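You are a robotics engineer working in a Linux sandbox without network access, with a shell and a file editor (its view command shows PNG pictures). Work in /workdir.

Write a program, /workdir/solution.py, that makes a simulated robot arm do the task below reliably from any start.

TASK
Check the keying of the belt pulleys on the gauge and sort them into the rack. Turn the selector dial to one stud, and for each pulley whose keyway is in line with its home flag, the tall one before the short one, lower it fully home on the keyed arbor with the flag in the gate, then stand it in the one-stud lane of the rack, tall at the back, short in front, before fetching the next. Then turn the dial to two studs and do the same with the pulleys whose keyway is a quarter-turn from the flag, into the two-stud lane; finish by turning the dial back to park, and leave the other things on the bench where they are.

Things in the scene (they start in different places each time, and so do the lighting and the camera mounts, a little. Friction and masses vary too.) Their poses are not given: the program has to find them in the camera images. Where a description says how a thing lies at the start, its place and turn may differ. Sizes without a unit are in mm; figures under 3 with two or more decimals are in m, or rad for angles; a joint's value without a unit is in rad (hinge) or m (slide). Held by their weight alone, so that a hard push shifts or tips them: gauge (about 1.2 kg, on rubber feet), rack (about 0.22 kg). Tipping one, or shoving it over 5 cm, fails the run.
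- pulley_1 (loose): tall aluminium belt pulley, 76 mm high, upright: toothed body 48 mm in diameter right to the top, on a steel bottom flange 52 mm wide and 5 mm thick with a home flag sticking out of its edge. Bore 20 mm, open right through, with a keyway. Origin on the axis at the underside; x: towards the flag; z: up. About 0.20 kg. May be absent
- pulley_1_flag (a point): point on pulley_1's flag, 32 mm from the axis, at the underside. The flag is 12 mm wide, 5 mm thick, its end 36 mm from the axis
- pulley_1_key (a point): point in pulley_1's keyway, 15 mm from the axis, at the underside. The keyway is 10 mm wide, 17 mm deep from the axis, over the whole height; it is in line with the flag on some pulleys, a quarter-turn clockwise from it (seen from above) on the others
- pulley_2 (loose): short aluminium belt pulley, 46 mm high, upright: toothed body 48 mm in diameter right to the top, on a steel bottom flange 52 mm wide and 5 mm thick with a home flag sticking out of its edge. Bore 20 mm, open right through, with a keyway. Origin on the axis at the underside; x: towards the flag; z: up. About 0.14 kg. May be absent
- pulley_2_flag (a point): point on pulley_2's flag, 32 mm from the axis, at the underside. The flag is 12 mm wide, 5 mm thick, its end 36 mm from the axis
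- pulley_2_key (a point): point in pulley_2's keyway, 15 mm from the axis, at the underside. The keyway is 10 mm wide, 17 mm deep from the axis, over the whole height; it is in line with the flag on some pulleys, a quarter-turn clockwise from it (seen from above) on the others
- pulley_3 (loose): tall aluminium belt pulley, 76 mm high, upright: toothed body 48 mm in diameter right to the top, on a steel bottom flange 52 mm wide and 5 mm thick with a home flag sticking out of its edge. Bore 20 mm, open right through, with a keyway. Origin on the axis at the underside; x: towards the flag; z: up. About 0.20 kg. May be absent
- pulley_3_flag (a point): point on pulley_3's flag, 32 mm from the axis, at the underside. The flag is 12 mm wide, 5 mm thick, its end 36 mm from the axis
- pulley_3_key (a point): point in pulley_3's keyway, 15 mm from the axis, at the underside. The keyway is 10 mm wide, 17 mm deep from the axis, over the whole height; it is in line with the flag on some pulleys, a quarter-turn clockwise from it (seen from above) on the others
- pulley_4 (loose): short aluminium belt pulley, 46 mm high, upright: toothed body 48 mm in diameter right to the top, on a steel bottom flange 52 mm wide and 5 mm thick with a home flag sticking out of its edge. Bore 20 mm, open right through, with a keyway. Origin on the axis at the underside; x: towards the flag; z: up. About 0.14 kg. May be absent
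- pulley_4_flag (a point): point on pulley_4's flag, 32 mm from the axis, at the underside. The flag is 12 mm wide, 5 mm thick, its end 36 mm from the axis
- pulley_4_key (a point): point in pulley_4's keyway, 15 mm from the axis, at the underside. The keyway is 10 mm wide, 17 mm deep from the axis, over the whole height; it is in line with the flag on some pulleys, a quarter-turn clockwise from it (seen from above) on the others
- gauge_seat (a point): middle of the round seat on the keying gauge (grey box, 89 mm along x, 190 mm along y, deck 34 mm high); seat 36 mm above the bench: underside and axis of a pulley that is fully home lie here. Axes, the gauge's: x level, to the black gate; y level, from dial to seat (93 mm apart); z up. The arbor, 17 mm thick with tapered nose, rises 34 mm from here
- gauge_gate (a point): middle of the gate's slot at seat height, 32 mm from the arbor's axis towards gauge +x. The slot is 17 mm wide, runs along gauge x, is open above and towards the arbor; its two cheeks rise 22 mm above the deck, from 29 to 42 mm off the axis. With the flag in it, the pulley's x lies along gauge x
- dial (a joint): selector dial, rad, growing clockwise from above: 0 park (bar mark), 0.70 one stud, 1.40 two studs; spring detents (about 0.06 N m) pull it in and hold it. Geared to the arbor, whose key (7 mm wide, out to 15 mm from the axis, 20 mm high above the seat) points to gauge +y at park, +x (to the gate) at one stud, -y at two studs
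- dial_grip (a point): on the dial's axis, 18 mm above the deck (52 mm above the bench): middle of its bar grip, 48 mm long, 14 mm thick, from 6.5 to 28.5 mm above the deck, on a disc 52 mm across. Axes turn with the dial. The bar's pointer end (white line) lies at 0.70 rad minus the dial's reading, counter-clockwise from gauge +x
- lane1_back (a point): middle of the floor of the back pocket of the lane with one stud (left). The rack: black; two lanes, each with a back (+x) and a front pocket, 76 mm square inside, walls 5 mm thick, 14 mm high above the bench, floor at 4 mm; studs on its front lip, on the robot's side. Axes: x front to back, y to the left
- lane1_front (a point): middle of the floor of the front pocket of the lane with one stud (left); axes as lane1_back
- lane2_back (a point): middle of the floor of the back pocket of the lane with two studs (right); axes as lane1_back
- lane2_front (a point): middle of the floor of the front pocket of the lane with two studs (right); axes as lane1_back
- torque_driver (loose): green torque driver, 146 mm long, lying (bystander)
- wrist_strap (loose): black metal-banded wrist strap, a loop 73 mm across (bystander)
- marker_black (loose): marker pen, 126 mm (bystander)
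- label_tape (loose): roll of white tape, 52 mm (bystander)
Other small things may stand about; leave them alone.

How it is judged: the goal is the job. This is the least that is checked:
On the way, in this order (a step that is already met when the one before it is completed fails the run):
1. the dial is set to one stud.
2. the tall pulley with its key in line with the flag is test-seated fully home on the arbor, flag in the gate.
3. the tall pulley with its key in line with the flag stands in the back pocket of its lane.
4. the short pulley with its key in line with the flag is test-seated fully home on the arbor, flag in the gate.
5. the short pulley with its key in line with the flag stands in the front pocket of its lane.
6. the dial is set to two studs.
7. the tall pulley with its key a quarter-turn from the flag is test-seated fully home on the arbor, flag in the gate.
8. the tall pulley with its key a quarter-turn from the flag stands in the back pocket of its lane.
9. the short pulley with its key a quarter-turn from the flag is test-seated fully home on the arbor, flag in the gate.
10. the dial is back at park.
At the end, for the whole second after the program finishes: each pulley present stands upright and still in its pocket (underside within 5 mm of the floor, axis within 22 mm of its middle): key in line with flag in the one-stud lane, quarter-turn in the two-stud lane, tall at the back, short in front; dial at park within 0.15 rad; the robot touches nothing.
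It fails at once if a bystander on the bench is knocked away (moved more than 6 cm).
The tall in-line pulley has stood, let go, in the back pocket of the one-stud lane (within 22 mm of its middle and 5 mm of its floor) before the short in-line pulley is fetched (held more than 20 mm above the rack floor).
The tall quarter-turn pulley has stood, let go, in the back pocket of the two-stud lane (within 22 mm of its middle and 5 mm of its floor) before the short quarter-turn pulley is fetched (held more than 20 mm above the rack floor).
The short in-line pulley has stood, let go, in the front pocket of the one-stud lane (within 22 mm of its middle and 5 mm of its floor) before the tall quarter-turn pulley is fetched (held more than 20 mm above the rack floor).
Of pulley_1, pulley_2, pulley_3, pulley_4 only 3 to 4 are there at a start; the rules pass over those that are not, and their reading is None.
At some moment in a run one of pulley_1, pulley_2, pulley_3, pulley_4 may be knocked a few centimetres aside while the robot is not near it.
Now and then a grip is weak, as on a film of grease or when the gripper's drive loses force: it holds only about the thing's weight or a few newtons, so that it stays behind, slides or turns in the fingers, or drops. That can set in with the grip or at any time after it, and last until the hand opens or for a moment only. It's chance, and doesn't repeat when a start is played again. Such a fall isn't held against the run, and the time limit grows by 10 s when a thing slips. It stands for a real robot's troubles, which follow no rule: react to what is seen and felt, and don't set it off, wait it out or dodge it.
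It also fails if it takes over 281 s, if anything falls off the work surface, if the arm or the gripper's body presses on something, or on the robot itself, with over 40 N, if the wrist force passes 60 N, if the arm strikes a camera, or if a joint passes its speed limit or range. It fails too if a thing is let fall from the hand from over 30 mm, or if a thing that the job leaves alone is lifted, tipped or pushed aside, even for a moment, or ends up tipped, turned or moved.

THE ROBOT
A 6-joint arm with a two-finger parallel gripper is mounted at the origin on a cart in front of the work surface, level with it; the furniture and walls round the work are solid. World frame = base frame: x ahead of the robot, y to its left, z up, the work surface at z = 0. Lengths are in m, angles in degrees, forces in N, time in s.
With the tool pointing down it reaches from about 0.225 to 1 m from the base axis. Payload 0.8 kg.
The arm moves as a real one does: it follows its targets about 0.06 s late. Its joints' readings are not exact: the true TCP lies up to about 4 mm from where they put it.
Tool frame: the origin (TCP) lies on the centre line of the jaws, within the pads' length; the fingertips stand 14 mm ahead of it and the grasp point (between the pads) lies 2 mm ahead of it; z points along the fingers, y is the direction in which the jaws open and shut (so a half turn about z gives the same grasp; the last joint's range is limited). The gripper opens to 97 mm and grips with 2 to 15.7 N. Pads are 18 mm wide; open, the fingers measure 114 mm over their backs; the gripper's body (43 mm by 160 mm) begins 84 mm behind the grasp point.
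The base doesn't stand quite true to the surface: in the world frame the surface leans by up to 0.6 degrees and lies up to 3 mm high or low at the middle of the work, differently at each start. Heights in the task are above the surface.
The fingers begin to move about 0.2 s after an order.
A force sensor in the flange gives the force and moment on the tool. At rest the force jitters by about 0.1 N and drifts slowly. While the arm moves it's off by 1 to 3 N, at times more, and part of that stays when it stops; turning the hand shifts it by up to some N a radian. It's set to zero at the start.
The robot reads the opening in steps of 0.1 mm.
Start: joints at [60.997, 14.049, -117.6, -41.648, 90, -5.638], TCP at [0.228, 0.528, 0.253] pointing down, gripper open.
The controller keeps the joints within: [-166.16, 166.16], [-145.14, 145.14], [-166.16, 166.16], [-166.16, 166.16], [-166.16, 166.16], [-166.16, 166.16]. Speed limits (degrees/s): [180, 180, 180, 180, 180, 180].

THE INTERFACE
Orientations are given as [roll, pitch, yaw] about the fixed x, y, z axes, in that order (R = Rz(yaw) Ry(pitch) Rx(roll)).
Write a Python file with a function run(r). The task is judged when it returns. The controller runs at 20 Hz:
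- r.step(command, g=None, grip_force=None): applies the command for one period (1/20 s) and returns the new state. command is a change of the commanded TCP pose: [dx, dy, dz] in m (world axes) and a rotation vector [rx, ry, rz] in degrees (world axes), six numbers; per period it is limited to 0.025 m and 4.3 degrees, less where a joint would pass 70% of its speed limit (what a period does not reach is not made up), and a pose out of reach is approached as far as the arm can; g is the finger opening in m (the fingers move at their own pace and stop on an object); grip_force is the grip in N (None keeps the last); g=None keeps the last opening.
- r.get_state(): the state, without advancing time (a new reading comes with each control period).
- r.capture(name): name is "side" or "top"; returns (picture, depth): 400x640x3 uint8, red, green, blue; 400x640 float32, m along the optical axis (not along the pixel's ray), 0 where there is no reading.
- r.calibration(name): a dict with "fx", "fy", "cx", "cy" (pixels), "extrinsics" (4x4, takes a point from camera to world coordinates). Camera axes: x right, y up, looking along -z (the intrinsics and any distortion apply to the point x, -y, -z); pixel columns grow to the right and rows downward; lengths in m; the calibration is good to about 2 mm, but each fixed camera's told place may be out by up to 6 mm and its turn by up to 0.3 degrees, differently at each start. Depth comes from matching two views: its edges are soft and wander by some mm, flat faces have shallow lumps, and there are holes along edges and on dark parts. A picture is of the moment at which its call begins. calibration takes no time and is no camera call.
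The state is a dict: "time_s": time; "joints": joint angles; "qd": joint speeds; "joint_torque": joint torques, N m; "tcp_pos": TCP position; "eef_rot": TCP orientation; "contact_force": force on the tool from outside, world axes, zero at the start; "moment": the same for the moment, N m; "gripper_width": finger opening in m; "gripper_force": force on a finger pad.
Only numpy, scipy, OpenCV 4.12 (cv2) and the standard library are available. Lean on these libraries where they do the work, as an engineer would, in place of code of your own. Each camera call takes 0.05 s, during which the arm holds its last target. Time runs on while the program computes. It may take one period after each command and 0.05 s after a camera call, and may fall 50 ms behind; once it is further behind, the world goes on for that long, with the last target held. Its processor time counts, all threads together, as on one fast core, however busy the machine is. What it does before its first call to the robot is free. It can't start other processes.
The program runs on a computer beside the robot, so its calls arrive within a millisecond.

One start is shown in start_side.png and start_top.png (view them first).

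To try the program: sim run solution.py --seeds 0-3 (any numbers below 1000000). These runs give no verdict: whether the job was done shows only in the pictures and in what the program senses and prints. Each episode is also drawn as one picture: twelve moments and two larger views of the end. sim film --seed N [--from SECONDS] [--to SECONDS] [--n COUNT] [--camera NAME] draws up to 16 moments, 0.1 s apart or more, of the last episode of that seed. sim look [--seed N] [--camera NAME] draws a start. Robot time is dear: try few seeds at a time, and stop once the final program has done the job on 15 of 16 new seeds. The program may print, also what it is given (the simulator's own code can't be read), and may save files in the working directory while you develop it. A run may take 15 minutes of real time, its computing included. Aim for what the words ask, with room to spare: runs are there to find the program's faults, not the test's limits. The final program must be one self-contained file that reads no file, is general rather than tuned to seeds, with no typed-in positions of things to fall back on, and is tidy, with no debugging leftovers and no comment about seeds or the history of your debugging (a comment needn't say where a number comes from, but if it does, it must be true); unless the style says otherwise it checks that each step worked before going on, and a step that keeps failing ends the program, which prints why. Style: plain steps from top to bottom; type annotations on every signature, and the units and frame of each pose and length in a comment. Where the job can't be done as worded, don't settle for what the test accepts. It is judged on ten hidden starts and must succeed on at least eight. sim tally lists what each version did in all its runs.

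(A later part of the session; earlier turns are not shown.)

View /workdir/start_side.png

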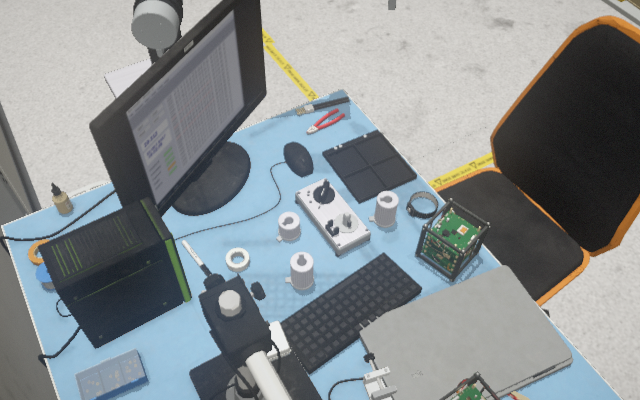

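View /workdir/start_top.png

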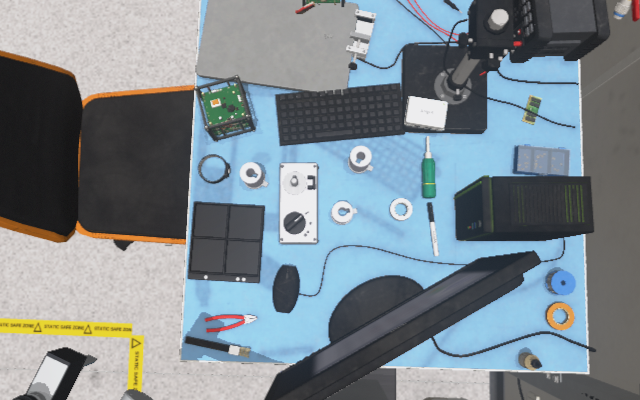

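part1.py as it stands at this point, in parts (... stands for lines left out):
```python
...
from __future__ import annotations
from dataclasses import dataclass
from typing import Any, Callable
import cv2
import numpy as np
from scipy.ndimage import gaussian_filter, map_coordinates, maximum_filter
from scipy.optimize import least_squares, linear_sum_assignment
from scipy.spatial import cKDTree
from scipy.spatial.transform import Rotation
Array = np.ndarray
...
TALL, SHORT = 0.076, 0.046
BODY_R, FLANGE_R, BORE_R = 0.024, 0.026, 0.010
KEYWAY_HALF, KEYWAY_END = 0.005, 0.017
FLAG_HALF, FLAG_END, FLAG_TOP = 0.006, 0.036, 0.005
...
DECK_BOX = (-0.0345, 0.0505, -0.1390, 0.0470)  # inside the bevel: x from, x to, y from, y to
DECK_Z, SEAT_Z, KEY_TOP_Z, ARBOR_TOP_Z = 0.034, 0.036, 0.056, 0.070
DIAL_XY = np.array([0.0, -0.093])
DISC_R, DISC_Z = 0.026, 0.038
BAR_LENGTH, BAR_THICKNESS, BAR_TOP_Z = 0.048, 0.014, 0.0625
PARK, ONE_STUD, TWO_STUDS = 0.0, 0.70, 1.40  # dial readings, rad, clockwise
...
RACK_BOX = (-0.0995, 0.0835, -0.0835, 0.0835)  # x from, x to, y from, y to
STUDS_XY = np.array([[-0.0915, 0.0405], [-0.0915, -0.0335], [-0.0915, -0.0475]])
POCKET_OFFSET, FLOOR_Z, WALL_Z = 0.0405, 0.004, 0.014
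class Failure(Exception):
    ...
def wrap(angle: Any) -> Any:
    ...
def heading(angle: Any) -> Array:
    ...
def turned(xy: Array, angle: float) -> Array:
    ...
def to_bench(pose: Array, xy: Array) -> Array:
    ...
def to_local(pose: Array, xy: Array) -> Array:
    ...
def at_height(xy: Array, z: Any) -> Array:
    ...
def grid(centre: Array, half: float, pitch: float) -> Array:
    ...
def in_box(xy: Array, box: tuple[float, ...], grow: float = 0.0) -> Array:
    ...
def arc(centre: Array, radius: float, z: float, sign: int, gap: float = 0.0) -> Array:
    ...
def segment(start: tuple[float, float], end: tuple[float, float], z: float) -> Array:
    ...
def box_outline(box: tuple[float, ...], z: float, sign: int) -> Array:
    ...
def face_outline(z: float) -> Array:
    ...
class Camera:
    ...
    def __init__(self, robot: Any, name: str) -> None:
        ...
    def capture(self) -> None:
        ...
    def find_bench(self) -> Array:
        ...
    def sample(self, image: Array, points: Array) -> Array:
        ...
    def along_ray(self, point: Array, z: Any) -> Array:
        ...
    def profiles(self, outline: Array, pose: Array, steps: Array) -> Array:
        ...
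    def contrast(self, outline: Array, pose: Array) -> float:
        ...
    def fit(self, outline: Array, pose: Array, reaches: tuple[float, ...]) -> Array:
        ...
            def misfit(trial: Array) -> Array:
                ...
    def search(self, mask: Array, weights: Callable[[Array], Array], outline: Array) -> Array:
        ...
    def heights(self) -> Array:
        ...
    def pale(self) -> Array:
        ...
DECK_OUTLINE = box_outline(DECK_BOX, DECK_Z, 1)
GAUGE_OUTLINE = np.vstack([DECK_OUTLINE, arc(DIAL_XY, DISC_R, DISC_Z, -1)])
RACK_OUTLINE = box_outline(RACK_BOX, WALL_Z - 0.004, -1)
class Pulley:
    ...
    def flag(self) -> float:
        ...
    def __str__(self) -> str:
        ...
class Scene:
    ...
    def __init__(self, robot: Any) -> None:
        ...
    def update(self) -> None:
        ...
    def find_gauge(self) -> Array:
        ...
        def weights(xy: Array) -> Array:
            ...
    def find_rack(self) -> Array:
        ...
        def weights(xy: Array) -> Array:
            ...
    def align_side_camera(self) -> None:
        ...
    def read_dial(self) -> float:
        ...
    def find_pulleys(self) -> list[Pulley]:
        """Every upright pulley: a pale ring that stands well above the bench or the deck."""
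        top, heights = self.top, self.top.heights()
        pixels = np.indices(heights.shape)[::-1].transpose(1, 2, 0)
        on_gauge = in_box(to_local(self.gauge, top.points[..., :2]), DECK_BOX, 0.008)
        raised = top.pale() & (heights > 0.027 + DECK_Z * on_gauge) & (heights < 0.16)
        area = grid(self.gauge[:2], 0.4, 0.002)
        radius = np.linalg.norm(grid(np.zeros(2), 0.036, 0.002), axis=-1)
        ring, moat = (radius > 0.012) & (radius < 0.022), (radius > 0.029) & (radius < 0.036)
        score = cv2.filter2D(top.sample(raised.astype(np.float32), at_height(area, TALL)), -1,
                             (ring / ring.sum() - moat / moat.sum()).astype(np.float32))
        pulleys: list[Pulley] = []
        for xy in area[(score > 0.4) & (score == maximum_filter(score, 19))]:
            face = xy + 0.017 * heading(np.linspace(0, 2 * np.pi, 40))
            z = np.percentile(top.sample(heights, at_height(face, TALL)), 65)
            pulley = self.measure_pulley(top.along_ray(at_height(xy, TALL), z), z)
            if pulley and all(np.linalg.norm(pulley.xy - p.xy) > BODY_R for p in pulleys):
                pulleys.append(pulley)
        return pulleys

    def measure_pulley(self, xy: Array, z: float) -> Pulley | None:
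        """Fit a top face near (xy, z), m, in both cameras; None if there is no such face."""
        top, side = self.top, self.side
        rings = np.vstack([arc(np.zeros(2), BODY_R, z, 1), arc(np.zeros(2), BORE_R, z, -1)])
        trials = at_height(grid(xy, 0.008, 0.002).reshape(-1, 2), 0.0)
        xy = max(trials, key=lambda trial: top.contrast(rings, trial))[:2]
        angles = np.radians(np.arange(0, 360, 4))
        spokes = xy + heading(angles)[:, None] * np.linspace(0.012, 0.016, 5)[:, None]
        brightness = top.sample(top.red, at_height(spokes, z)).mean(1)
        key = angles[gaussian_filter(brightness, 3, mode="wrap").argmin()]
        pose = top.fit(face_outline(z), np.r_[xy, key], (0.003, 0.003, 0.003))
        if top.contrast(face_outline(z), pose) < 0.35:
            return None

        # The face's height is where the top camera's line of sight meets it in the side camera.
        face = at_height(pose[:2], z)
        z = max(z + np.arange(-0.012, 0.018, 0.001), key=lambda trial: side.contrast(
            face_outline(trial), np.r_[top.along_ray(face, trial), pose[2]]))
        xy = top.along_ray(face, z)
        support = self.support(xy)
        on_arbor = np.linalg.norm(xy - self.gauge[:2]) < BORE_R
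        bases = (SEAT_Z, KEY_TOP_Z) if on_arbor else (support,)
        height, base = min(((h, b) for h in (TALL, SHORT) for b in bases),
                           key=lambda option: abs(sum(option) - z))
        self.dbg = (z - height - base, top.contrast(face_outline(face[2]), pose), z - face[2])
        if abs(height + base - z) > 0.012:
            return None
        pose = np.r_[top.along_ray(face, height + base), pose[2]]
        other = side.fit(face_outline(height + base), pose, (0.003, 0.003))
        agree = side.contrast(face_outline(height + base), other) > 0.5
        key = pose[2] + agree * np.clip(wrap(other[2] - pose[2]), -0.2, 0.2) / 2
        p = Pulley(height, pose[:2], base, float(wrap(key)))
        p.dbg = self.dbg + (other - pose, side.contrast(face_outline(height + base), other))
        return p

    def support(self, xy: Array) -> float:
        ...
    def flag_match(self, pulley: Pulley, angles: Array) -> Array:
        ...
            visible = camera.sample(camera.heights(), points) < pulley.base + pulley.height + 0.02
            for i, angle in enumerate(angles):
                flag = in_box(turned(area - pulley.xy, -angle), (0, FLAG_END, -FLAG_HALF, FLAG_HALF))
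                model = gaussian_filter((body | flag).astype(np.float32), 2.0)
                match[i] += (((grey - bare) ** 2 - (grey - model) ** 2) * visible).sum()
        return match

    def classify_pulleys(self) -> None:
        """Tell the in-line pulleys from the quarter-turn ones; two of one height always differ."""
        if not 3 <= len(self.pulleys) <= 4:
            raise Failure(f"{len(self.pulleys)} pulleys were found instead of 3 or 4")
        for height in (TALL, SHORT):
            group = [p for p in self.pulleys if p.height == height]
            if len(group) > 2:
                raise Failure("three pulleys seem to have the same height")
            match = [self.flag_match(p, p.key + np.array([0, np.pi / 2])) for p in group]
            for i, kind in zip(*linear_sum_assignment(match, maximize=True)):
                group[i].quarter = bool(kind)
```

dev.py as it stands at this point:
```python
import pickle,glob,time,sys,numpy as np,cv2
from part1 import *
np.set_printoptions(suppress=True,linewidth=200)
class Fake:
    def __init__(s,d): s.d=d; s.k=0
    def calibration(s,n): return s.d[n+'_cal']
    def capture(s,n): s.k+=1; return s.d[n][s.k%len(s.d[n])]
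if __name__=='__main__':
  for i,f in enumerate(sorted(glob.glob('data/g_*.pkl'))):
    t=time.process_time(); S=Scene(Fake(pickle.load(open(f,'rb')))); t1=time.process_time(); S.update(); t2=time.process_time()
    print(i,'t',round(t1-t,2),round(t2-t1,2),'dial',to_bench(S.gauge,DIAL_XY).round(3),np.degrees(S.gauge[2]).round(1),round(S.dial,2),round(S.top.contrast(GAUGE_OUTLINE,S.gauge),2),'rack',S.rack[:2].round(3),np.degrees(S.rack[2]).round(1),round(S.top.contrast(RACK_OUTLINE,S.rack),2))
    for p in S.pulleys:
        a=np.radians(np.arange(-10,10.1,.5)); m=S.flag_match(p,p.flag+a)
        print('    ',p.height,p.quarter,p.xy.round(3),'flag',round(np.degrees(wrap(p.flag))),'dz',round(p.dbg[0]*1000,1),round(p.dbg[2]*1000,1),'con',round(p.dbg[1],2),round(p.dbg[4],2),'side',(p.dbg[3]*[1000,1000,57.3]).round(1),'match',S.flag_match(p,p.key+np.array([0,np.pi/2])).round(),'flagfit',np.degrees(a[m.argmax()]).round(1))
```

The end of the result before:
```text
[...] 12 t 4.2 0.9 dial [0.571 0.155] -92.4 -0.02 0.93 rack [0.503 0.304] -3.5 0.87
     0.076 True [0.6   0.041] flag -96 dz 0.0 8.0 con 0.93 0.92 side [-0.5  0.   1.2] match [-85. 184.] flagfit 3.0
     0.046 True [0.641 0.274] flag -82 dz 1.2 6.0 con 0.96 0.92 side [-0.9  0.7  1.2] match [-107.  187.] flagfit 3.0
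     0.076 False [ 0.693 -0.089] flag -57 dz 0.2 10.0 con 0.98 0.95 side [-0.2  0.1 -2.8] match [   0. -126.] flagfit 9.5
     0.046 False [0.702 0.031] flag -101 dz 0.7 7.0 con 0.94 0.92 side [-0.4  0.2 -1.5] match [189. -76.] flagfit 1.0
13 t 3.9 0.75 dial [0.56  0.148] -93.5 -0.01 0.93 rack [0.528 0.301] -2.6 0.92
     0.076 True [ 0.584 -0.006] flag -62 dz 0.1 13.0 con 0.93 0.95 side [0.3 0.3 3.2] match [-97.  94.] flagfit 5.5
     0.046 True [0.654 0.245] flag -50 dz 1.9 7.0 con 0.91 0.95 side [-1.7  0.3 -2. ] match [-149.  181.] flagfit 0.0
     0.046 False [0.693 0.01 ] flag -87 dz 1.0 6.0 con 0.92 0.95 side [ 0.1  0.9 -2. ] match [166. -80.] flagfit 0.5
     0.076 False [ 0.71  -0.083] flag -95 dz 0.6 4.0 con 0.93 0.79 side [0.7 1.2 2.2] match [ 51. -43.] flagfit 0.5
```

```bash
cd /workdir; python3 - <<'E'
s=open('part1.py').read()
s=s.replace("np.arange(-0.012, 0.018, 0.001)","np.arange(-0.008, 0.024, 0.001)")
s=s.replace("        pixels = np.indices(heights.shape)[::-1].transpose(1, 2, 0)\n        on_gauge","        on_gauge")
s=s.replace("        self.dbg = (z - height - base, top.contrast(face_outline(face[2]), pose), z - face[2])\n","")
s=s.replace('''        p = Pulley(height, pose[:2], base, float(wrap(key)))
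        p.dbg = self.dbg + (other - pose, side.contrast(face_outline(height + base), other))
        return p
''','''        return Pulley(height, pose[:2], base, float(wrap(key)))
''')
s=s.replace('''    def classify_pulleys(''','''    def flag_direction(self, pulley: Pulley) -> float:
        """Direction of the flag, rad: from the keyway, sharpened by the flag where it shows."""
        if pulley.base > FLOOR_Z:  # a grey flag does not show against the gauge
            return pulley.flag
        degrees = np.arange(-8.0, 8.1, 1.0)
        match = self.flag_match(pulley, pulley.flag + np.radians(degrees)) - 0.15 * degrees ** 2
        return pulley.flag + np.radians(degrees[match.argmax()])

    def obstacles(self, without: Pulley | None) -> cKDTree:
        """Points, m, on everything that stands on the bench except the given pulley."""
        clouds = []
        for camera in (self.top, self.side):
            depth = np.nan_to_num(camera.depth)
            smooth = cv2.morphologyEx(depth, cv2.MORPH_GRADIENT, np.ones((3, 3))) < 0.04
            clouds.append(camera.points[smooth & (camera.points[..., 2] > 0.012)])
        points = np.vstack(clouds)
        points = points[points[:, 1] < self.rack[1] + 0.09]  # the waiting arm is further left
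        if without:
            points = points[(np.linalg.norm(points[:, :2] - without.xy, axis=1) > BODY_R + 0.014)
                            | (points[:, 2] > without.base + without.height + 0.02)]
        return cKDTree(points, balanced_tree=False)

    def classify_pulleys(''')
open('part1.py','w').write(s)
E
cat > part2.py <<'E'

# ---------------------------------------------------------------- the hand and its room

# Arm, m: shoulder height, links, the wrist's sideways offset, last wrist joint to grasp point.
SHOULDER_Z, UPPER_ARM, FOREARM, WRIST_LINK, WRIST_SIDE, TOOL = (
    0.2455, 0.49055, 0.40893, 0.14755, 0.05648, 0.1991)
GRASP_AHEAD, TIP_AHEAD = 0.002, 0.012  # m: TCP to grasp point, grasp point to fingertips
MAX_YAW = np.radians(140)  # keeps the last joint within its range over the whole bench
FULL_GRIP = 15.7  # N
PULLEY_OPENING = 0.068  # m
TRAVEL_Z = 0.160  # m, of the grasp point: the empty hand clears a tall pulley on the arbor


@dataclass(frozen=True)
class Hand:
    """Pose of the hand. The jaws always open level; the tool leans about their axis."""
    point: Array  # m, the grasp point
    yaw: float  # rad, direction in which the wrist leans, square to the jaws' axis
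    lean: float  # rad, from upright

    def rotation(self) -> Rotation:
        return Rotation.from_euler("xyz", [np.pi, self.lean, self.yaw])

    def at(self, z: float) -> Hand:
        """The same pose with the grasp point at height z, m."""
        return Hand(at_height(self.point[:2], z), self.yaw, self.lean)

    def moved(self, shift: Any = 0.0, turn: float = 0.0) -> Hand:
        """The pose shifted by a vector, m, and turned about the vertical, rad."""
        return Hand(self.point + shift, self.yaw + turn, self.lean)


# Beside the bench on the left, where the arm hides nothing from the cameras.
LOOKOUT = Hand(np.array([0.48, 0.51, 0.19]), np.radians(20), 0.0)


def room(hand: Hand, obstacles: cKDTree) -> float:
    """Least gap between arm and obstacles, as a share of the gap wanted there, at most 1."""
    across, jaws, forward = hand.rotation().as_matrix().T
    wrist = hand.point - TOOL * forward
    azimuth = np.arctan2(wrist[1], wrist[0]) - np.arcsin(WRIST_SIDE / np.hypot(*wrist[:2]))
    out, left = at_height(heading(np.array([azimuth, azimuth + np.pi / 2])), 0.0)
    link = np.cross(forward, left)
    motor = wrist - WRIST_SIDE * left - WRIST_LINK * link / np.linalg.norm(link)
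    reach, rise = motor @ out, motor[2] - SHOULDER_Z
    span = np.hypot(reach, rise)
    pitch = np.arctan2(rise, reach) + np.arccos(
        min((UPPER_ARM ** 2 + span ** 2 - FOREARM ** 2) / (2 * UPPER_ARM * span), 1.0))
    elbow = UPPER_ARM * np.cos(pitch) * out + [0, 0, SHOULDER_Z + UPPER_ARM * np.sin(pitch)]
    finger = (PULLEY_OPENING / 2 + 0.004) * jaws
    rods = [  # from, to, radius, wanted gap; m
        (elbow + 0.012 * left, motor + 0.012 * left, 0.031, 0.030),
        (motor - 0.03 * left, motor + 0.05 * left, 0.035, 0.030),
        (motor + WRIST_SIDE * left, wrist, 0.035, 0.030)]
    rods += [(hand.point - back * forward - 0.07 * jaws, hand.point - back * forward + 0.07 * jaws,
              0.028, 0.020) for back in (0.100, 0.140)]
    rods += [(hand.point + side, hand.point + side - 0.08 * forward, 0.010, 0.012)
             for side in (finger, -finger)]
    starts, ends, radii, wanted = map(np.array, zip(*rods))
    gaps = obstacles.query(np.linspace(starts, ends, 20), distance_upper_bound=0.07)[0] - radii
    return float(min((gaps / wanted).min(), 1.0))


def choose(plans: list[list[Hand]], obstacles: cKDTree) -> list[Hand]:
    """The sequence of poses with the most room; among equals the least leaning and turning."""
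    def effort(plan: list[Hand]) -> float:
        return 0.35 * abs(plan[0].lean) + 0.03 * sum(abs(hand.yaw) for hand in plan)

    best, best_score, best_room = None, -np.inf, -np.inf
    for plan in sorted((p for p in plans if all(abs(h.yaw) < MAX_YAW for h in p)), key=effort):
        if 1 - effort(plan) < best_score:
            break
        least = min(room(hand, obstacles) for hand in plan)
        if least - effort(plan) > best_score:
            best, best_score, best_room = plan, least - effort(plan), least
    if best is None or best_room < 0:
        raise Failure("the arm has no room to reach the next thing")
    LOG("plan", round(best_room, 2), [(h.point.round(3), round(np.degrees(h.yaw)), round(np.degrees(h.lean))) for h in best])
    return best


class Arm:
    """Moves the hand in the bench frame and reads its senses."""

    def __init__(self, robot: Any, levelling: Array) -> None:
        self.robot = robot
        self.tilt, self.origin = levelling[:3, :3], levelling[:3, 3].copy()  # bench to world
        self.state = robot.get_state()
        self.opening, self.grip_force = self.state["gripper_width"], FULL_GRIP  # m, N
        self.zero = np.zeros(3)  # N, world: the force reading when nothing is touched
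        self.sent_position = np.array(self.state["tcp_pos"])  # m, world
        self.sent_rotation = Rotation.from_euler("xyz", self.state["eef_rot"], degrees=True)
        self.hand = Hand(self.point(), np.radians(self.state["eef_rot"][2]), 0.0)  # as commanded

    def point(self) -> Array:
        """Where the grasp point is measured to be, m."""
        rotation = Rotation.from_euler("xyz", self.state["eef_rot"], degrees=True)
        return (self.state["tcp_pos"] + rotation.apply([0, 0, GRASP_AHEAD]) - self.origin) @ self.tilt

    def force(self) -> Array:
        """Force on the hand since the last tare, N, world axes."""
        return self.state["contact_force"] - self.zero

    def width(self) -> float:
        """Finger opening, m."""
        return self.state["gripper_width"]

    def command(self, hand: Hand) -> None:
        """Aim at a pose for one control period."""
        rotation = Rotation.from_matrix(self.tilt) * hand.rotation()
        position = self.tilt @ hand.point + self.origin - rotation.apply([0, 0, GRASP_AHEAD])
        change = np.r_[position - self.sent_position,
                       (rotation * self.sent_rotation.inv()).as_rotvec(degrees=True)]
        self.state = self.robot.step(change.tolist(), self.opening, self.grip_force)
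        self.hand, self.sent_position, self.sent_rotation = hand, position, rotation

    def wait(self, seconds: float) -> Array:
        """Hold still; return the mean force meanwhile, N."""
        forces = []
        for _ in range(round(seconds * 20)):
            self.command(self.hand)
            forces.append(self.force())
        return np.mean(forces, 0)

    def tare(self) -> None:
        """Come to rest and take the force felt there as zero."""
        self.wait(0.15)
        self.zero = self.zero + self.wait(0.15)

    def settle(self) -> None:
        """In free air: come to rest, take up the arm's standing error, and tare."""
        self.wait(0.2)
        self.sent_position = self.sent_position + self.tilt @ (self.point() - self.hand.point)
        self.tare()

    def recalibrate(self, seen: Array) -> None:
        """Shift the bench frame so that the commanded grasp point has the coordinates `seen`, m."""
        self.origin += self.tilt @ (self.hand.point - seen)
        self.hand = Hand(seen, self.hand.yaw, self.hand.lean)

    def move(self, goal: Hand, speed: float = 0.3, limit: float = np.inf, swing: bool = False) -> bool:
        """Go smoothly to a pose at a peak speed, m/s; False if a force over `limit`, N, stops it.

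        With `swing` the path bends round the robot's base and so keeps the forearm high.
        """
        start = self.hand
        distance = np.linalg.norm(goal.point - start.point)
        angle = np.hypot(goal.yaw - start.yaw, 1.5 * (goal.lean - start.lean))
        seconds = max(1.5 * distance / speed, np.sqrt(6 * distance / 1.2), 1.5 * angle / 1.25, 0.15)
        for time in np.linspace(0, 1, int(np.ceil(seconds * 20)) + 1)[1:]:
            share = time * time * (3 - 2 * time)
            point = start.point + share * (goal.point - start.point)
            if swing:
                radii = np.hypot(*start.point[:2]), np.hypot(*goal.point[:2])
                point[:2] *= np.interp(share, (0, 1), radii) / np.hypot(*point[:2])
            self.command(Hand(point, start.yaw + share * (goal.yaw - start.yaw),
                              start.lean + share * (goal.lean - start.lean)))
            if np.linalg.norm(self.force()) > limit:
                self.command(Hand(self.point(), self.hand.yaw, self.hand.lean))
                return False
        return True

    def travel(self, goal: Hand) -> None:
        """Take the empty hand up to travelling height and over to above the goal."""
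        if self.hand.point[2] < TRAVEL_Z:
            self.move(self.hand.at(TRAVEL_Z))
        self.move(goal.at(max(goal.point[2], TRAVEL_Z)), 0.42, swing=True)

    def lower(self, z: float, speed: float, limit: float) -> bool:
        """Go straight down towards height z, m; True if stopped by an upward force `limit`, N."""
        while self.hand.point[2] > z:
            self.command(self.hand.at(max(self.hand.point[2] - speed / 20, z)))
            if self.force()[2] > limit:
                self.command(self.hand.at(self.point()[2]))
                return True
        return self.wait(0.15)[2] > limit

    def fingers(self, opening: float, force: float = FULL_GRIP) -> float:
        """Drive the fingers to an opening, m, and wait until they stop; return the opening."""
        self.opening, self.grip_force = opening, force
        self.wait(0.3)
        for _ in range(30):
            before = self.width()
            self.wait(0.1)
            if abs(self.width() - before) < 0.00025:
                break
        return self.width()

    def give(self, slack: float = 1.0) -> Array:
        """A small level step, m, that yields to any sideways force beyond `slack`, N."""
        push = self.force()[:2]
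        size = np.linalg.norm(push) + 1e-9
        return at_height(push / size * np.clip(0.00008 * (size - slack), 0, 0.0005), 0.0)


# ---------------------------------------------------------------- the dial

TRIES = 5
LEANS = np.radians(np.arange(0, 41, 5))
BAR_GRIP_Z = BAR_TOP_Z - 0.002  # m, of the grasp point: the fingertips go 14 mm down the bar


def look(arm: Arm, scene: Scene) -> None:
    """Move the arm out of the cameras' way and look at the bench."""
    arm.travel(LOOKOUT)
    scene.update()
    LOG("look dial", round(scene.dial, 2), "gauge", (scene.gauge * [1000, 1000, 57.3]).round(1), [(str(p)[4:13], p.xy.round(4), p.base, round(np.degrees(wrap(p.flag - scene.gauge[2]))), p.seen) for p in scene.pulleys])


def plan_bar_grip(scene: Scene, readings: list[float], offset: float = 0.0) -> list[Hand]:
    """Hand poses on the dial's bar at these readings, rad; offset pi/2 grips it by its ends."""
    point = at_height(to_bench(scene.gauge, DIAL_XY), BAR_GRIP_Z)
    bar = [scene.gauge[2] + ONE_STUD - reading + offset for reading in readings]
    plans = [[Hand(point, yaw + half_turns * np.pi, lean) for yaw in bar]
             for half_turns in range(-2, 3) for lean in np.r_[LEANS[:5], -LEANS[1:5]]]
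    return choose(plans, scene.obstacles(None, dial=True))


def centre_on_bar(arm: Arm, size: float) -> bool:
    """Close softly on the bar, `size` m between the jaws, and shift until both pads touch it."""
    arm.tare()
    jaws = at_height(heading(arm.hand.yaw + np.pi / 2), 0.0)
    for _ in range(4):
        excess = arm.fingers(0.0, 3.0) - size
        push = arm.wait(0.1) @ jaws
        LOG("probe", round(excess * 1000, 2), round(push, 2))
        if excess < 0.0006:
            return excess > -0.002
        arm.move(arm.hand.moved(np.sign(push) * excess / 2 * jaws), 0.03)
    return False


def calibrate(arm: Arm, scene: Scene) -> None:
    """Feel for the dial's bar, to learn where the arm's readings put what the camera sees."""
    for offset, size in ((0.0, BAR_THICKNESS), (np.pi / 2, BAR_LENGTH)):
        hand, = plan_bar_grip(scene, [scene.dial], offset)
        arm.opening = size + 0.042
        above = hand.at(BAR_TOP_Z + 0.028)
        if arm.hand.point[2] > TRAVEL_Z:
            arm.travel(hand)
        arm.move(above)
        arm.settle()
        if arm.lower(hand.point[2], 0.04, 5.0):
            arm.move(arm.hand.moved([0, 0, 0.004]))
        if not centre_on_bar(arm, size):
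            raise Failure("the fingers could not find the dial's bar")
        arm.recalibrate(at_height(hand.point[:2], arm.hand.point[2]))
        arm.fingers(size + 0.012)
        arm.move(above)

    arm.opening = 0.0
    arm.move(Hand(above.point, above.yaw, 0.0))
    arm.fingers(0.0)
    arm.settle()
    if not arm.lower(BAR_TOP_Z, 0.015, 3.0):
        raise Failure("the fingertips did not meet the top of the dial's bar")
    arm.recalibrate(at_height(above.point[:2], BAR_TOP_Z + TIP_AHEAD))
    LOG("calibrated", ((arm.origin - scene.top.levelling[:3, 3]) * 1000).round(1))
    arm.move(arm.hand.at(BAR_TOP_Z + 0.028))


def set_dial(arm: Arm, scene: Scene, reading: float) -> None:
    """Turn the dial to a reading, rad, and check it in the camera."""
    for _ in range(TRIES):
        start, end = plan_bar_grip(scene, [scene.dial, reading])
        arm.opening = BAR_THICKNESS + 0.022
        if arm.hand.point[2] > TRAVEL_Z:
            arm.travel(start)
        arm.move(start.at(BAR_TOP_Z + 0.022))
        arm.settle()
        if not arm.lower(start.point[2], 0.05, 5.0) and arm.fingers(0.0) > BAR_THICKNESS - 0.002:
            arm.move(end, limit=25.0)
            arm.wait(0.2)
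        arm.fingers(BAR_THICKNESS + 0.022)
        look(arm, scene)
        if abs(scene.dial - reading) < 0.1:
            return
    raise Failure(f"the dial would not turn to {reading:.2f} rad")


# ---------------------------------------------------------------- the pulleys

def grip_height(pulley: Pulley) -> float:
    """Height of the grasp point above the underside, m; on the short one it clears the gate."""
    return pulley.height - (0.016 if pulley.height == TALL else 0.008)


def plan_carry(scene: Scene, pulley: Pulley, goals: list[Array], base: float) -> list[Hand]:
    """Hand poses that grip a pulley and hold it at one of the goal poses, underside at `base`, m."""
    flag, up = scene.flag_direction(pulley), grip_height(pulley)
    plans = [[Hand(at_height(pulley.xy, pulley.base + up), yaw, lean),
              Hand(at_height(goal[:2], base + up), yaw + wrap(goal[2] - flag), lean)]
             for goal in goals for yaw in np.radians(np.arange(-120, 121, 15)) for lean in LEANS]
    return choose(plans, scene.obstacles(pulley))


def holding(arm: Arm) -> bool:
    """Whether the fingers are stopped by a pulley's body."""
    return abs(arm.width() - 2 * BODY_R) < 0.003


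def grip(arm: Arm, hand: Hand) -> bool:
    """Come down round a pulley and close on it; False if it was not where it was seen."""
    arm.opening = PULLEY_OPENING
    arm.travel(hand)
    arm.move(hand.moved([0, 0, 0.036]), 0.25)
    arm.settle()
    if arm.lower(hand.point[2], 0.05, 5.0) and arm.point()[2] > hand.point[2] + 0.005:
        return False
    arm.fingers(0.0, 5.0)
    arm.fingers(0.0)
    LOG("grip", arm.width(), arm.force().round(1))
    return holding(arm)


def carry(arm: Arm, scene: Scene, pulley: Pulley, goal: Hand) -> bool:
    """Lift the gripped pulley clear of all in its way and take it over the goal; False if lost."""
    if on_arbor(scene, pulley):
        while arm.hand.point[2] < ARBOR_TOP_Z + grip_height(pulley):
            arm.command(arm.hand.moved(arm.give(2.0) + [0, 0, 0.002]))
    way = np.linspace(arm.hand.point[:2], goal.point[:2], 30)
    tops = [p.base + p.height for p in scene.pulleys
            if p is not pulley and np.linalg.norm(way - p.xy, axis=1).min() < 0.085]
    z = max([ARBOR_TOP_Z] + tops) + 0.015 + grip_height(pulley)
    arm.move(arm.hand.at(z), 0.2)
    arm.wait(0.1)
    if not holding(arm):
        return False
    arm.move(goal.at(z), 0.22)
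    arm.settle()
    return holding(arm)


def release(arm: Arm) -> None:
    arm.fingers(PULLEY_OPENING)


def set_down(arm: Arm, hand: Hand) -> None:
    """Lower the pulley from above this pose until it is felt to stand, and let go."""
    arm.move(hand.moved([0, 0, 0.030]), 0.15, limit=8.0)
    arm.tare()
    arm.lower(hand.point[2] + 0.005, 0.04, 3.0) or arm.lower(hand.point[2] - 0.008, 0.015, 3.0)
    LOG("set down", ((arm.point() - hand.point) * 1000).round(1), arm.force().round(1), arm.width())
    release(arm)


def press(arm: Arm, z: float) -> None:
    """Lower towards height z, m, yielding sideways, until there or firmly stopped."""
    stopped = 0
    while arm.hand.point[2] > z and stopped < 8 and holding(arm):
        spare = 3.0 - arm.force()[2]
        stopped = stopped + 1 if spare < 1.0 else 0
        arm.command(arm.hand.moved(arm.give() - [0, 0, np.clip(0.0003 * spare, -0.0003, 0.0008)]))


def insert(arm: Arm, home: Hand) -> bool:
    """Lower the pulley over the arbor to the hand pose `home`, searching where it is blocked."""
    shifts = [0.004 * heading(angle) for angle in home.yaw + np.radians([0, 180, 90, 270])]
    turns = list(np.radians([4, -4, 8, -8, 12, -12]))
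    arm.move(home.moved([0, 0, ARBOR_TOP_Z - SEAT_Z + 0.006]), 0.1, limit=8.0)
    arm.tare()
    while holding(arm):
        press(arm, home.point[2] - 0.006)
        left = arm.point()[2] - home.point[2]
        LOG("press", ((arm.point() - home.point) * 1000).round(1), round(np.degrees(arm.hand.yaw - home.yaw), 1), arm.force().round(1), arm.width())
        if left < 0.006:
            return True
        on_nose = left > ARBOR_TOP_Z - SEAT_Z - 0.005
        if not (shifts if on_nose else turns):
            break
        arm.move(arm.hand.moved([0, 0, 0.002]))
        if on_nose:
            arm.move(home.at(arm.hand.point[2]).moved(at_height(shifts.pop(0), 0.0)))
        else:
            arm.move(Hand(arm.hand.point, home.yaw + turns.pop(0), home.lean))
    return False


def on_arbor(scene: Scene, pulley: Pulley) -> bool:
    return np.linalg.norm(pulley.xy - scene.gauge[:2]) < BORE_R


def is_home(scene: Scene, pulley: Pulley) -> bool:
    """Whether the pulley was seen down on the seat with its flag towards the gate."""
    return (pulley.seen and on_arbor(scene, pulley) and pulley.base == SEAT_Z
            and abs(wrap(pulley.flag - scene.gauge[2])) < np.radians(15))


def test_seat(arm: Arm, scene: Scene, pulley: Pulley) -> None:
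    """Put the pulley on the arbor, let go, and check in the cameras that it is fully home."""
    for _ in range(TRIES):
        if not pulley.seen:
            raise Failure(f"{pulley} is not standing anywhere in sight")
        start, home = plan_carry(scene, pulley, [scene.gauge], SEAT_Z)
        if grip(arm, start) and carry(arm, scene, pulley, home):
            if not insert(arm, home) and holding(arm):
                arm.move(arm.hand.at(ARBOR_TOP_Z + 0.01 + grip_height(pulley)), 0.05)
                if carry(arm, scene, pulley, start):
                    set_down(arm, start)
        release(arm)
        look(arm, scene)
        if is_home(scene, pulley):
            return
    raise Failure(f"{pulley} would not go home on the arbor")


def pocket(scene: Scene, pulley: Pulley) -> Array:
    """Middle of the pulley's pocket, m: in-line on the left, tall at the back."""
    signs = np.array([1 if pulley.height == TALL else -1, -1 if pulley.quarter else 1])
    return to_bench(scene.rack, POCKET_OFFSET * signs)


def is_racked(scene: Scene, pulley: Pulley) -> bool:
    return pulley.seen and np.linalg.norm(pulley.xy - pocket(scene, pulley)) < 0.016


def stand_in_rack(arm: Arm, scene: Scene, pulley: Pulley) -> None:
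    """Stand the pulley in its pocket, flag towards a corner, and check it in the cameras."""
    for _ in range(TRIES):
        if not pulley.seen:
            raise Failure(f"{pulley} is not standing anywhere in sight")
        corners = scene.rack[2] + np.radians([45, 135, 225, 315])
        goals = [np.r_[pocket(scene, pulley) - 0.002 * heading(flag), flag] for flag in corners]
        start, end = plan_carry(scene, pulley, goals, FLOOR_Z)
        if grip(arm, start) and carry(arm, scene, pulley, end):
            set_down(arm, end)
        release(arm)
        look(arm, scene)
        if is_racked(scene, pulley):
            return
    raise Failure(f"{pulley} would not stand in its pocket")


# ---------------------------------------------------------------- the job

def do_job(robot: Any) -> None:
    scene = Scene(robot)
    arm = Arm(robot, scene.top.levelling)
    arm.move(LOOKOUT)
    calibrate(arm, scene)

    for quarter, reading in ((False, ONE_STUD), (True, TWO_STUDS)):
        set_dial(arm, scene, reading)
        lane = [p for p in scene.pulleys if p.quarter == quarter]
        for pulley in sorted(lane, key=lambda p: -p.height):
            test_seat(arm, scene, pulley)
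            stand_in_rack(arm, scene, pulley)
    set_dial(arm, scene, PARK)


def run(r: Any) -> None:
    cv2.setNumThreads(1)
    try:
        do_job(r)
        print("Done: every pulley is tested and racked, and the dial is at park.")
    except Failure as failure:
        print(f"Stopped: {failure}.")
E
python3 - <<'E'
s=open('/workdir/part1.py').read()
s=s.replace("def obstacles(self, without: Pulley | None)","def obstacles(self, without: Pulley | None, dial: bool = False)")
s=s.replace("        if without:\n","""        points = points[~in_box(to_local(self.gauge, points[:, :2]), DECK_BOX, 0.01) | (points[:, 2] > 0.085)]
        if without:
""")
open('/workdir/part1.py','w').write(s)
E
cat > tail.py <<'E'


import pickle as _pk, time as _tm, traceback as _tb
np.set_printoptions(suppress=True, linewidth=250, legacy='1.25')
_R = None
def LOG(*a):
    t = _R.get_state()['time_s']
    _R.msgs.append((t, a))
    if VERBOSE or a[0] in QUIET: print(f"{t:6.1f}", *a)
class _Rec:
    def __init__(s, r): s.r = r; s.log = []; s.caps = []; s.msgs = []
    def step(s, c, g=None, f=None):
        st = s.r.step(c, g, f); s.log.append(dict(st, c=c, g=g, f=f)); return st
    def get_state(s): return s.r.get_state()
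    def calibration(s, n): return s.r.calibration(n)
    def capture(s, n):
        o = s.r.capture(n); s.caps.append((s.r.get_state()['time_s'], n, o)); return o
_run = run
def run(r):
    global _R
    _R = _Rec(r)
    try: _run(_R)
    except Exception: print(_tb.format_exc())
    finally:
        fn = f'/workdir/logs/r_{int(_tm.time()*1000)}.pkl'
        _pk.dump(dict(log=_R.log, caps=_R.caps, msgs=_R.msgs, cal={n: r.calibration(n) for n in ('top', 'side')}), open(fn, 'wb'))
        print(fn)
VERBOSE = True
QUIET = ()
E
mkdir -p logs; cat part1.py part2.py tail.py > devsol.py
cat > dev3.py <<'E'
from dev import Fake
import devsol,glob,pickle,time
from devsol import *
devsol.LOG=lambda *a:print('   ',*a)
for i,f in enumerate(sorted(glob.glob('data/g_*.pkl'))):
    S=Scene(Fake(pickle.load(open(f,'rb')))); t=time.process_time(); print(i)
    try:
        plan_bar_grip(S,[0,.7]);plan_bar_grip(S,[1.4,0])
        for p in S.pulleys: plan_carry(S,p,[S.gauge],SEAT_Z)
        p=S.pulleys[0]; p.quarter=True; p.height=SHORT; p.xy=S.gauge[:2];p.base=SEAT_Z;p.key=S.gauge[2]-np.pi/2
        plan_carry(S,p,[np.r_[pocket(S,p),a] for a in np.radians([45,135,225,315])],FLOOR_Z)
    except Failure as e: print(e)
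    print(time.process_time()-t)
E
OPENBLAS_NUM_THREADS=1 python3 dev3.py
```

```text
0
    plan 1.0 [(array([0.561, 0.141, 0.06 ]), -49, 0), (array([0.561, 0.141, 0.06 ]), -89, 0)]
    plan 1.0 [(array([0.561, 0.141, 0.06 ]), -129, 0), (array([0.561, 0.141, 0.06 ]), -49, 0)]
    plan 1.0 [(array([0.622, 0.026, 0.038]), -15, 10), (array([0.654, 0.142, 0.074]), 5, 10)]
    plan 1.0 [(array([0.65 , 0.263, 0.038]), -30, 0), (array([0.654, 0.142, 0.074]), 8, 0)]
    plan 1.0 [(array([ 0.696, -0.085,  0.06 ]), 0, 5), (array([0.654, 0.142, 0.096]), 13, 5)]
    plan 1.0 [(array([0.714, 0.021, 0.06 ]), 0, 0), (array([0.654, 0.142, 0.096]), -7, 0)]
    plan 1.0 [(array([0.654, 0.142, 0.074]), -30, 5), (array([0.468, 0.262, 0.042]), 14, 5)]
1.4154683289999994
1
    plan 1.0 [(array([0.567, 0.137, 0.06 ]), -46, 0), (array([0.567, 0.137, 0.06 ]), -86, 0)]
    plan 1.0 [(array([0.567, 0.137, 0.06 ]), -126, 0), (array([0.567, 0.137, 0.06 ]), -46, 0)]
    plan 1.0 [(array([ 0.574, -0.008,  0.06 ]), 15, 20), (array([0.66 , 0.143, 0.096]), 58, 20)]
    plan 1.0 [(array([0.638, 0.299, 0.038]), 0, 0), (array([0.66 , 0.143, 0.074]), 12, 0)]
    plan 1.0 [(array([0.697, 0.026, 0.038]), 0, 0), (array([0.66 , 0.143, 0.074]), -39, 0)]
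    plan 1.0 [(array([ 0.699, -0.067,  0.06 ]), 0, 0), (array([0.66 , 0.143, 0.096]), -8, 0)]
    plan 1.0 [(array([0.66 , 0.143, 0.074]), -30, 10), (array([0.445, 0.265, 0.042]), 11, 10)]
1.8081214229999993
2
    plan 0.98 [(array([0.556, 0.135, 0.06 ]), -49, -20), (array([0.556, 0.135, 0.06 ]), -89, -20)]
    plan 0.98 [(array([0.556, 0.135, 0.06 ]), -129, -20), (array([0.556, 0.135, 0.06 ]), -49, -20)]
    plan 1.0 [(array([0.615, 0.002, 0.038]), 0, 10), (array([0.649, 0.137, 0.074]), 26, 10)]
    plan 1.0 [(array([0.645, 0.291, 0.038]), -15, 0), (array([0.649, 0.137, 0.074]), -59, 0)]
    plan 1.0 [(array([ 0.698, -0.091,  0.06 ]), -15, 5), (array([0.649, 0.137, 0.096]), 7, 5)]
    plan 1.0 [(array([0.706, 0.02 , 0.06 ]), 0, 0), (array([0.649, 0.137, 0.096]), 0, 0)]
    plan 1.0 [(array([0.649, 0.137, 0.074]), -30, 5), (array([0.457, 0.254, 0.042]), 14, 5)]
1.5774278640000006
3
    plan 0.85 [(array([0.556, 0.149, 0.06 ]), -52, 0), (array([0.556, 0.149, 0.06 ]), -92, 0)]
    plan 0.85 [(array([0.556, 0.149, 0.06 ]), 48, 0), (array([0.556, 0.149, 0.06 ]), 128, 0)]
    plan 1.0 [(array([0.591, 0.005, 0.06 ]), -15, 20), (array([0.648, 0.146, 0.096]), 15, 20)]
    plan 1.0 [(array([0.676, 0.244, 0.038]), -15, 0), (array([0.648, 0.146, 0.074]), -5, 0)]
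    plan 1.0 [(array([0.68 , 0.03 , 0.038]), 0, 0), (array([0.648, 0.146, 0.074]), -32, 0)]
    plan 1.0 [(array([ 0.711, -0.056,  0.06 ]), 0, 0), (array([0.648, 0.146, 0.096]), -18, 0)]
    plan 1.0 [(array([0.648, 0.146, 0.074]), 0, 0), (array([0.492, 0.265, 0.042]), -43, 0)]
1.7781504990000023
4
    plan 1.0 [(array([0.573, 0.136, 0.06 ]), -49, 0), (array([0.573, 0.136, 0.06 ]), -89, 0)]
    plan 1.0 [(array([0.573, 0.136, 0.06 ]), -129, 0), (array([0.573, 0.136, 0.06 ]), -49, 0)]
    plan 0.99 [(array([0.567, 0.018, 0.06 ]), 15, 15), (array([0.666, 0.138, 0.096]), 7, 15)]
    plan 1.0 [(array([0.646, 0.277, 0.038]), 0, 0), (array([0.666, 0.138, 0.074]), -26, 0)]
    plan 1.0 [(array([ 0.683, -0.056,  0.06 ]), -30, 5), (array([0.666, 0.138, 0.096]), 3, 5)]
    plan 1.0 [(array([0.692, 0.03 , 0.038]), 0, 0), (array([0.666, 0.138, 0.074]), -40, 0)]
    plan 1.0 [(array([0.666, 0.138, 0.074]), -30, 5), (array([0.462, 0.263, 0.042]), 14, 5)]
0.8510229060000007
5
    plan 1.0 [(array([0.56 , 0.146, 0.06 ]), -54, 0), (array([0.56 , 0.146, 0.06 ]), -94, 0)]
    plan 1.0 [(array([0.56 , 0.146, 0.06 ]), 46, 0), (array([0.56 , 0.146, 0.06 ]), 126, 0)]
    plan 1.0 [(array([ 0.613, -0.01 ,  0.038]), 0, 15), (array([0.653, 0.139, 0.074]), -16, 15)]
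    plan 1.0 [(array([0.663, 0.245, 0.06 ]), -45, 0), (array([0.653, 0.139, 0.096]), 6, 0)]
    plan 1.0 [(array([ 0.678, -0.081,  0.038]), 0, 10), (array([0.653, 0.139, 0.074]), -45, 10)]
    plan 1.0 [(array([0.705, 0.02 , 0.06 ]), -30, 0), (array([0.653, 0.139, 0.096]), 6, 0)]
    plan 1.0 [(array([0.653, 0.139, 0.074]), 30, 5), (array([0.46 , 0.257, 0.042]), -11, 5)]
0.8161250579999972
6
    plan 0.72 [(array([0.534, 0.148, 0.06 ]), -54, -20), (array([0.534, 0.148, 0.06 ]), -94, -20)]
    plan 0.72 [(array([0.534, 0.148, 0.06 ]), 46, 20), (array([0.534, 0.148, 0.06 ]), 126, 20)]
    plan 1.0 [(array([ 0.573, -0.014,  0.038]), 0, 25), (array([0.627, 0.141, 0.074]), 0, 25)]
    plan 1.0 [(array([ 0.694, -0.073,  0.038]), 0, 10), (array([0.627, 0.141, 0.074]), -27, 10)]
    plan 1.0 [(array([0.702, 0.012, 0.06 ]), 0, 0), (array([0.627, 0.141, 0.096]), -43, 0)]
    plan 1.0 [(array([0.627, 0.141, 0.074]), 0, 5), (array([0.463, 0.261, 0.042]), -41, 5)]
0.9503708959999955
7
    plan 1.0 [(array([0.575, 0.147, 0.06 ]), -51, 0), (array([0.575, 0.147, 0.06 ]), -91, 0)]
    plan 1.0 [(array([0.575, 0.147, 0.06 ]), 49, 0), (array([0.575, 0.147, 0.06 ]), 129, 0)]
    plan 1.0 [(array([ 0.628, -0.012,  0.06 ]), -15, 10), (array([0.668, 0.145, 0.096]), 26, 10)]
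    plan 1.0 [(array([0.654, 0.249, 0.038]), 0, 0), (array([0.668, 0.145, 0.074]), -23, 0)]
    plan 1.0 [(array([ 0.705, -0.073,  0.06 ]), 0, 0), (array([0.668, 0.145, 0.096]), -21, 0)]
    plan 1.0 [(array([0.71 , 0.03 , 0.038]), -15, 0), (array([0.668, 0.145, 0.074]), 1, 0)]
    plan 1.0 [(array([0.668, 0.145, 0.074]), 30, 10), (array([0.452, 0.256, 0.042]), -14, 10)]
1.7798800950000029
8
    plan 1.0 [(array([0.576, 0.146, 0.06 ]), -48, 0), (array([0.576, 0.146, 0.06 ]), -88, 0)]
    plan 1.0 [(array([0.576, 0.146, 0.06 ]), -128, 0), (array([0.576, 0.146, 0.06 ]), -48, 0)]
    plan 1.0 [(array([0.608, 0.036, 0.06 ]), 0, 10), (array([0.669, 0.15 , 0.096]), 45, 10)]
    plan 1.0 [(array([0.666, 0.248, 0.038]), -15, 0), (array([0.669, 0.15 , 0.074]), -53, 0)]
    plan 1.0 [(array([ 0.687, -0.065,  0.038]), 0, 10), (array([0.669, 0.15 , 0.074]), -22, 10)]
    plan 1.0 [(array([0.699, 0.031, 0.06 ]), 0, 0), (array([0.669, 0.15 , 0.096]), -24, 0)]
    plan 1.0 [(array([0.669, 0.15 , 0.074]), -30, 0), (array([0.49 , 0.263, 0.042]), 13, 0)]
1.4931950519999972
9
    plan 1.0 [(array([0.566, 0.142, 0.06 ]), -48, 0), (array([0.566, 0.142, 0.06 ]), -88, 0)]
    plan 1.0 [(array([0.566, 0.142, 0.06 ]), -128, 0), (array([0.566, 0.142, 0.06 ]), -48, 0)]
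    plan 1.0 [(array([0.574, 0.01 , 0.06 ]), 15, 15), (array([0.659, 0.144, 0.096]), 6, 15)]
    plan 1.0 [(array([0.672, 0.25 , 0.038]), -30, 0), (array([0.659, 0.144, 0.074]), 1, 0)]
    plan 1.0 [(array([0.684, 0.019, 0.06 ]), -30, 0), (array([0.659, 0.144, 0.096]), 2, 0)]
    plan 1.0 [(array([ 0.715, -0.066,  0.038]), -45, 0), (array([0.659, 0.144, 0.074]), 0, 0)]
    plan 1.0 [(array([0.659, 0.144, 0.074]), -30, 0), (array([0.473, 0.251, 0.042]), 13, 0)]
1.375118792000002
10
    plan 1.0 [(array([0.568, 0.152, 0.06 ]), -47, 0), (array([0.568, 0.152, 0.06 ]), -87, 0)]
    plan 1.0 [(array([0.568, 0.152, 0.06 ]), -127, 0), (array([0.568, 0.152, 0.06 ]), -47, 0)]
    plan 0.99 [(array([0.588, 0.008, 0.038]), 0, 15), (array([0.661, 0.156, 0.074]), 4, 15)]
    plan 1.0 [(array([0.672, 0.248, 0.038]), -45, 0), (array([0.661, 0.156, 0.074]), -38, 0)]
    plan 0.99 [(array([ 0.686, -0.088,  0.06 ]), 30, 5), (array([0.661, 0.156, 0.096]), -5, 5)]
    plan 1.0 [(array([0.691, 0.039, 0.06 ]), 0, 0), (array([0.661, 0.156, 0.096]), -9, 0)]
    plan 1.0 [(array([0.661, 0.156, 0.074]), -30, 0), (array([0.487, 0.263, 0.042]), 12, 0)]
1.660088947999995
11
    plan 0.87 [(array([0.535, 0.146, 0.06 ]), -54, -20), (array([0.535, 0.146, 0.06 ]), -94, -20)]
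    plan 0.87 [(array([0.535, 0.146, 0.06 ]), 46, 20), (array([0.535, 0.146, 0.06 ]), 126, 20)]
    plan 1.0 [(array([0.575, 0.03 , 0.038]), 15, 15), (array([0.628, 0.139, 0.074]), 62, 15)]
    plan 1.0 [(array([0.654, 0.238, 0.06 ]), -45, 0), (array([0.628, 0.139, 0.096]), 5, 0)]
    plan 1.0 [(array([ 0.679, -0.02 ,  0.06 ]), 0, 0), (array([0.628, 0.139, 0.096]), -31, 0)]
    plan 1.0 [(array([0.628, 0.139, 0.074]), 0, 0), (array([0.474, 0.258, 0.042]), -41, 0)]
1.5009121840000006
12
    plan 1.0 [(array([0.571, 0.155, 0.06 ]), -52, 0), (array([0.571, 0.155, 0.06 ]), -92, 0)]
    plan 1.0 [(array([0.571, 0.155, 0.06 ]), 48, 0), (array([0.571, 0.155, 0.06 ]), 128, 0)]
    plan 1.0 [(array([0.6  , 0.041, 0.06 ]), 0, 10), (array([0.664, 0.152, 0.096]), 1, 10)]
    plan 1.0 [(array([0.641, 0.274, 0.038]), 0, 0), (array([0.664, 0.152, 0.074]), -13, 0)]
    plan 1.0 [(array([ 0.693, -0.089,  0.06 ]), 15, 5), (array([0.664, 0.152, 0.096]), -20, 5)]
    plan 1.0 [(array([0.702, 0.031, 0.038]), 0, 0), (array([0.664, 0.152, 0.074]), 8, 0)]
    plan 1.0 [(array([0.664, 0.152, 0.074]), -30, 5), (array([0.46 , 0.266, 0.042]), 17, 5)]
1.4700219159999932
13
    plan 1.0 [(array([0.56 , 0.148, 0.06 ]), -53, 0), (array([0.56 , 0.148, 0.06 ]), -93, 0)]
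    plan 1.0 [(array([0.56 , 0.148, 0.06 ]), 46, 0), (array([0.56 , 0.148, 0.06 ]), 127, 0)]
    plan 1.0 [(array([ 0.584, -0.006,  0.06 ]), 0, 20), (array([0.653, 0.143, 0.096]), -37, 20)]
    plan 1.0 [(array([0.654, 0.245, 0.038]), 0, 0), (array([0.653, 0.143, 0.074]), -44, 0)]
    plan 1.0 [(array([0.693, 0.01 , 0.038]), 0, 0), (array([0.653, 0.143, 0.074]), -7, 0)]
    plan 0.99 [(array([ 0.71 , -0.083,  0.06 ]), 0, 0), (array([0.653, 0.143, 0.096]), 1, 0)]
    plan 1.0 [(array([0.653, 0.143, 0.074]), 0, 0), (array([0.486, 0.262, 0.042]), -42, 0)]
1.5565562000000028
```

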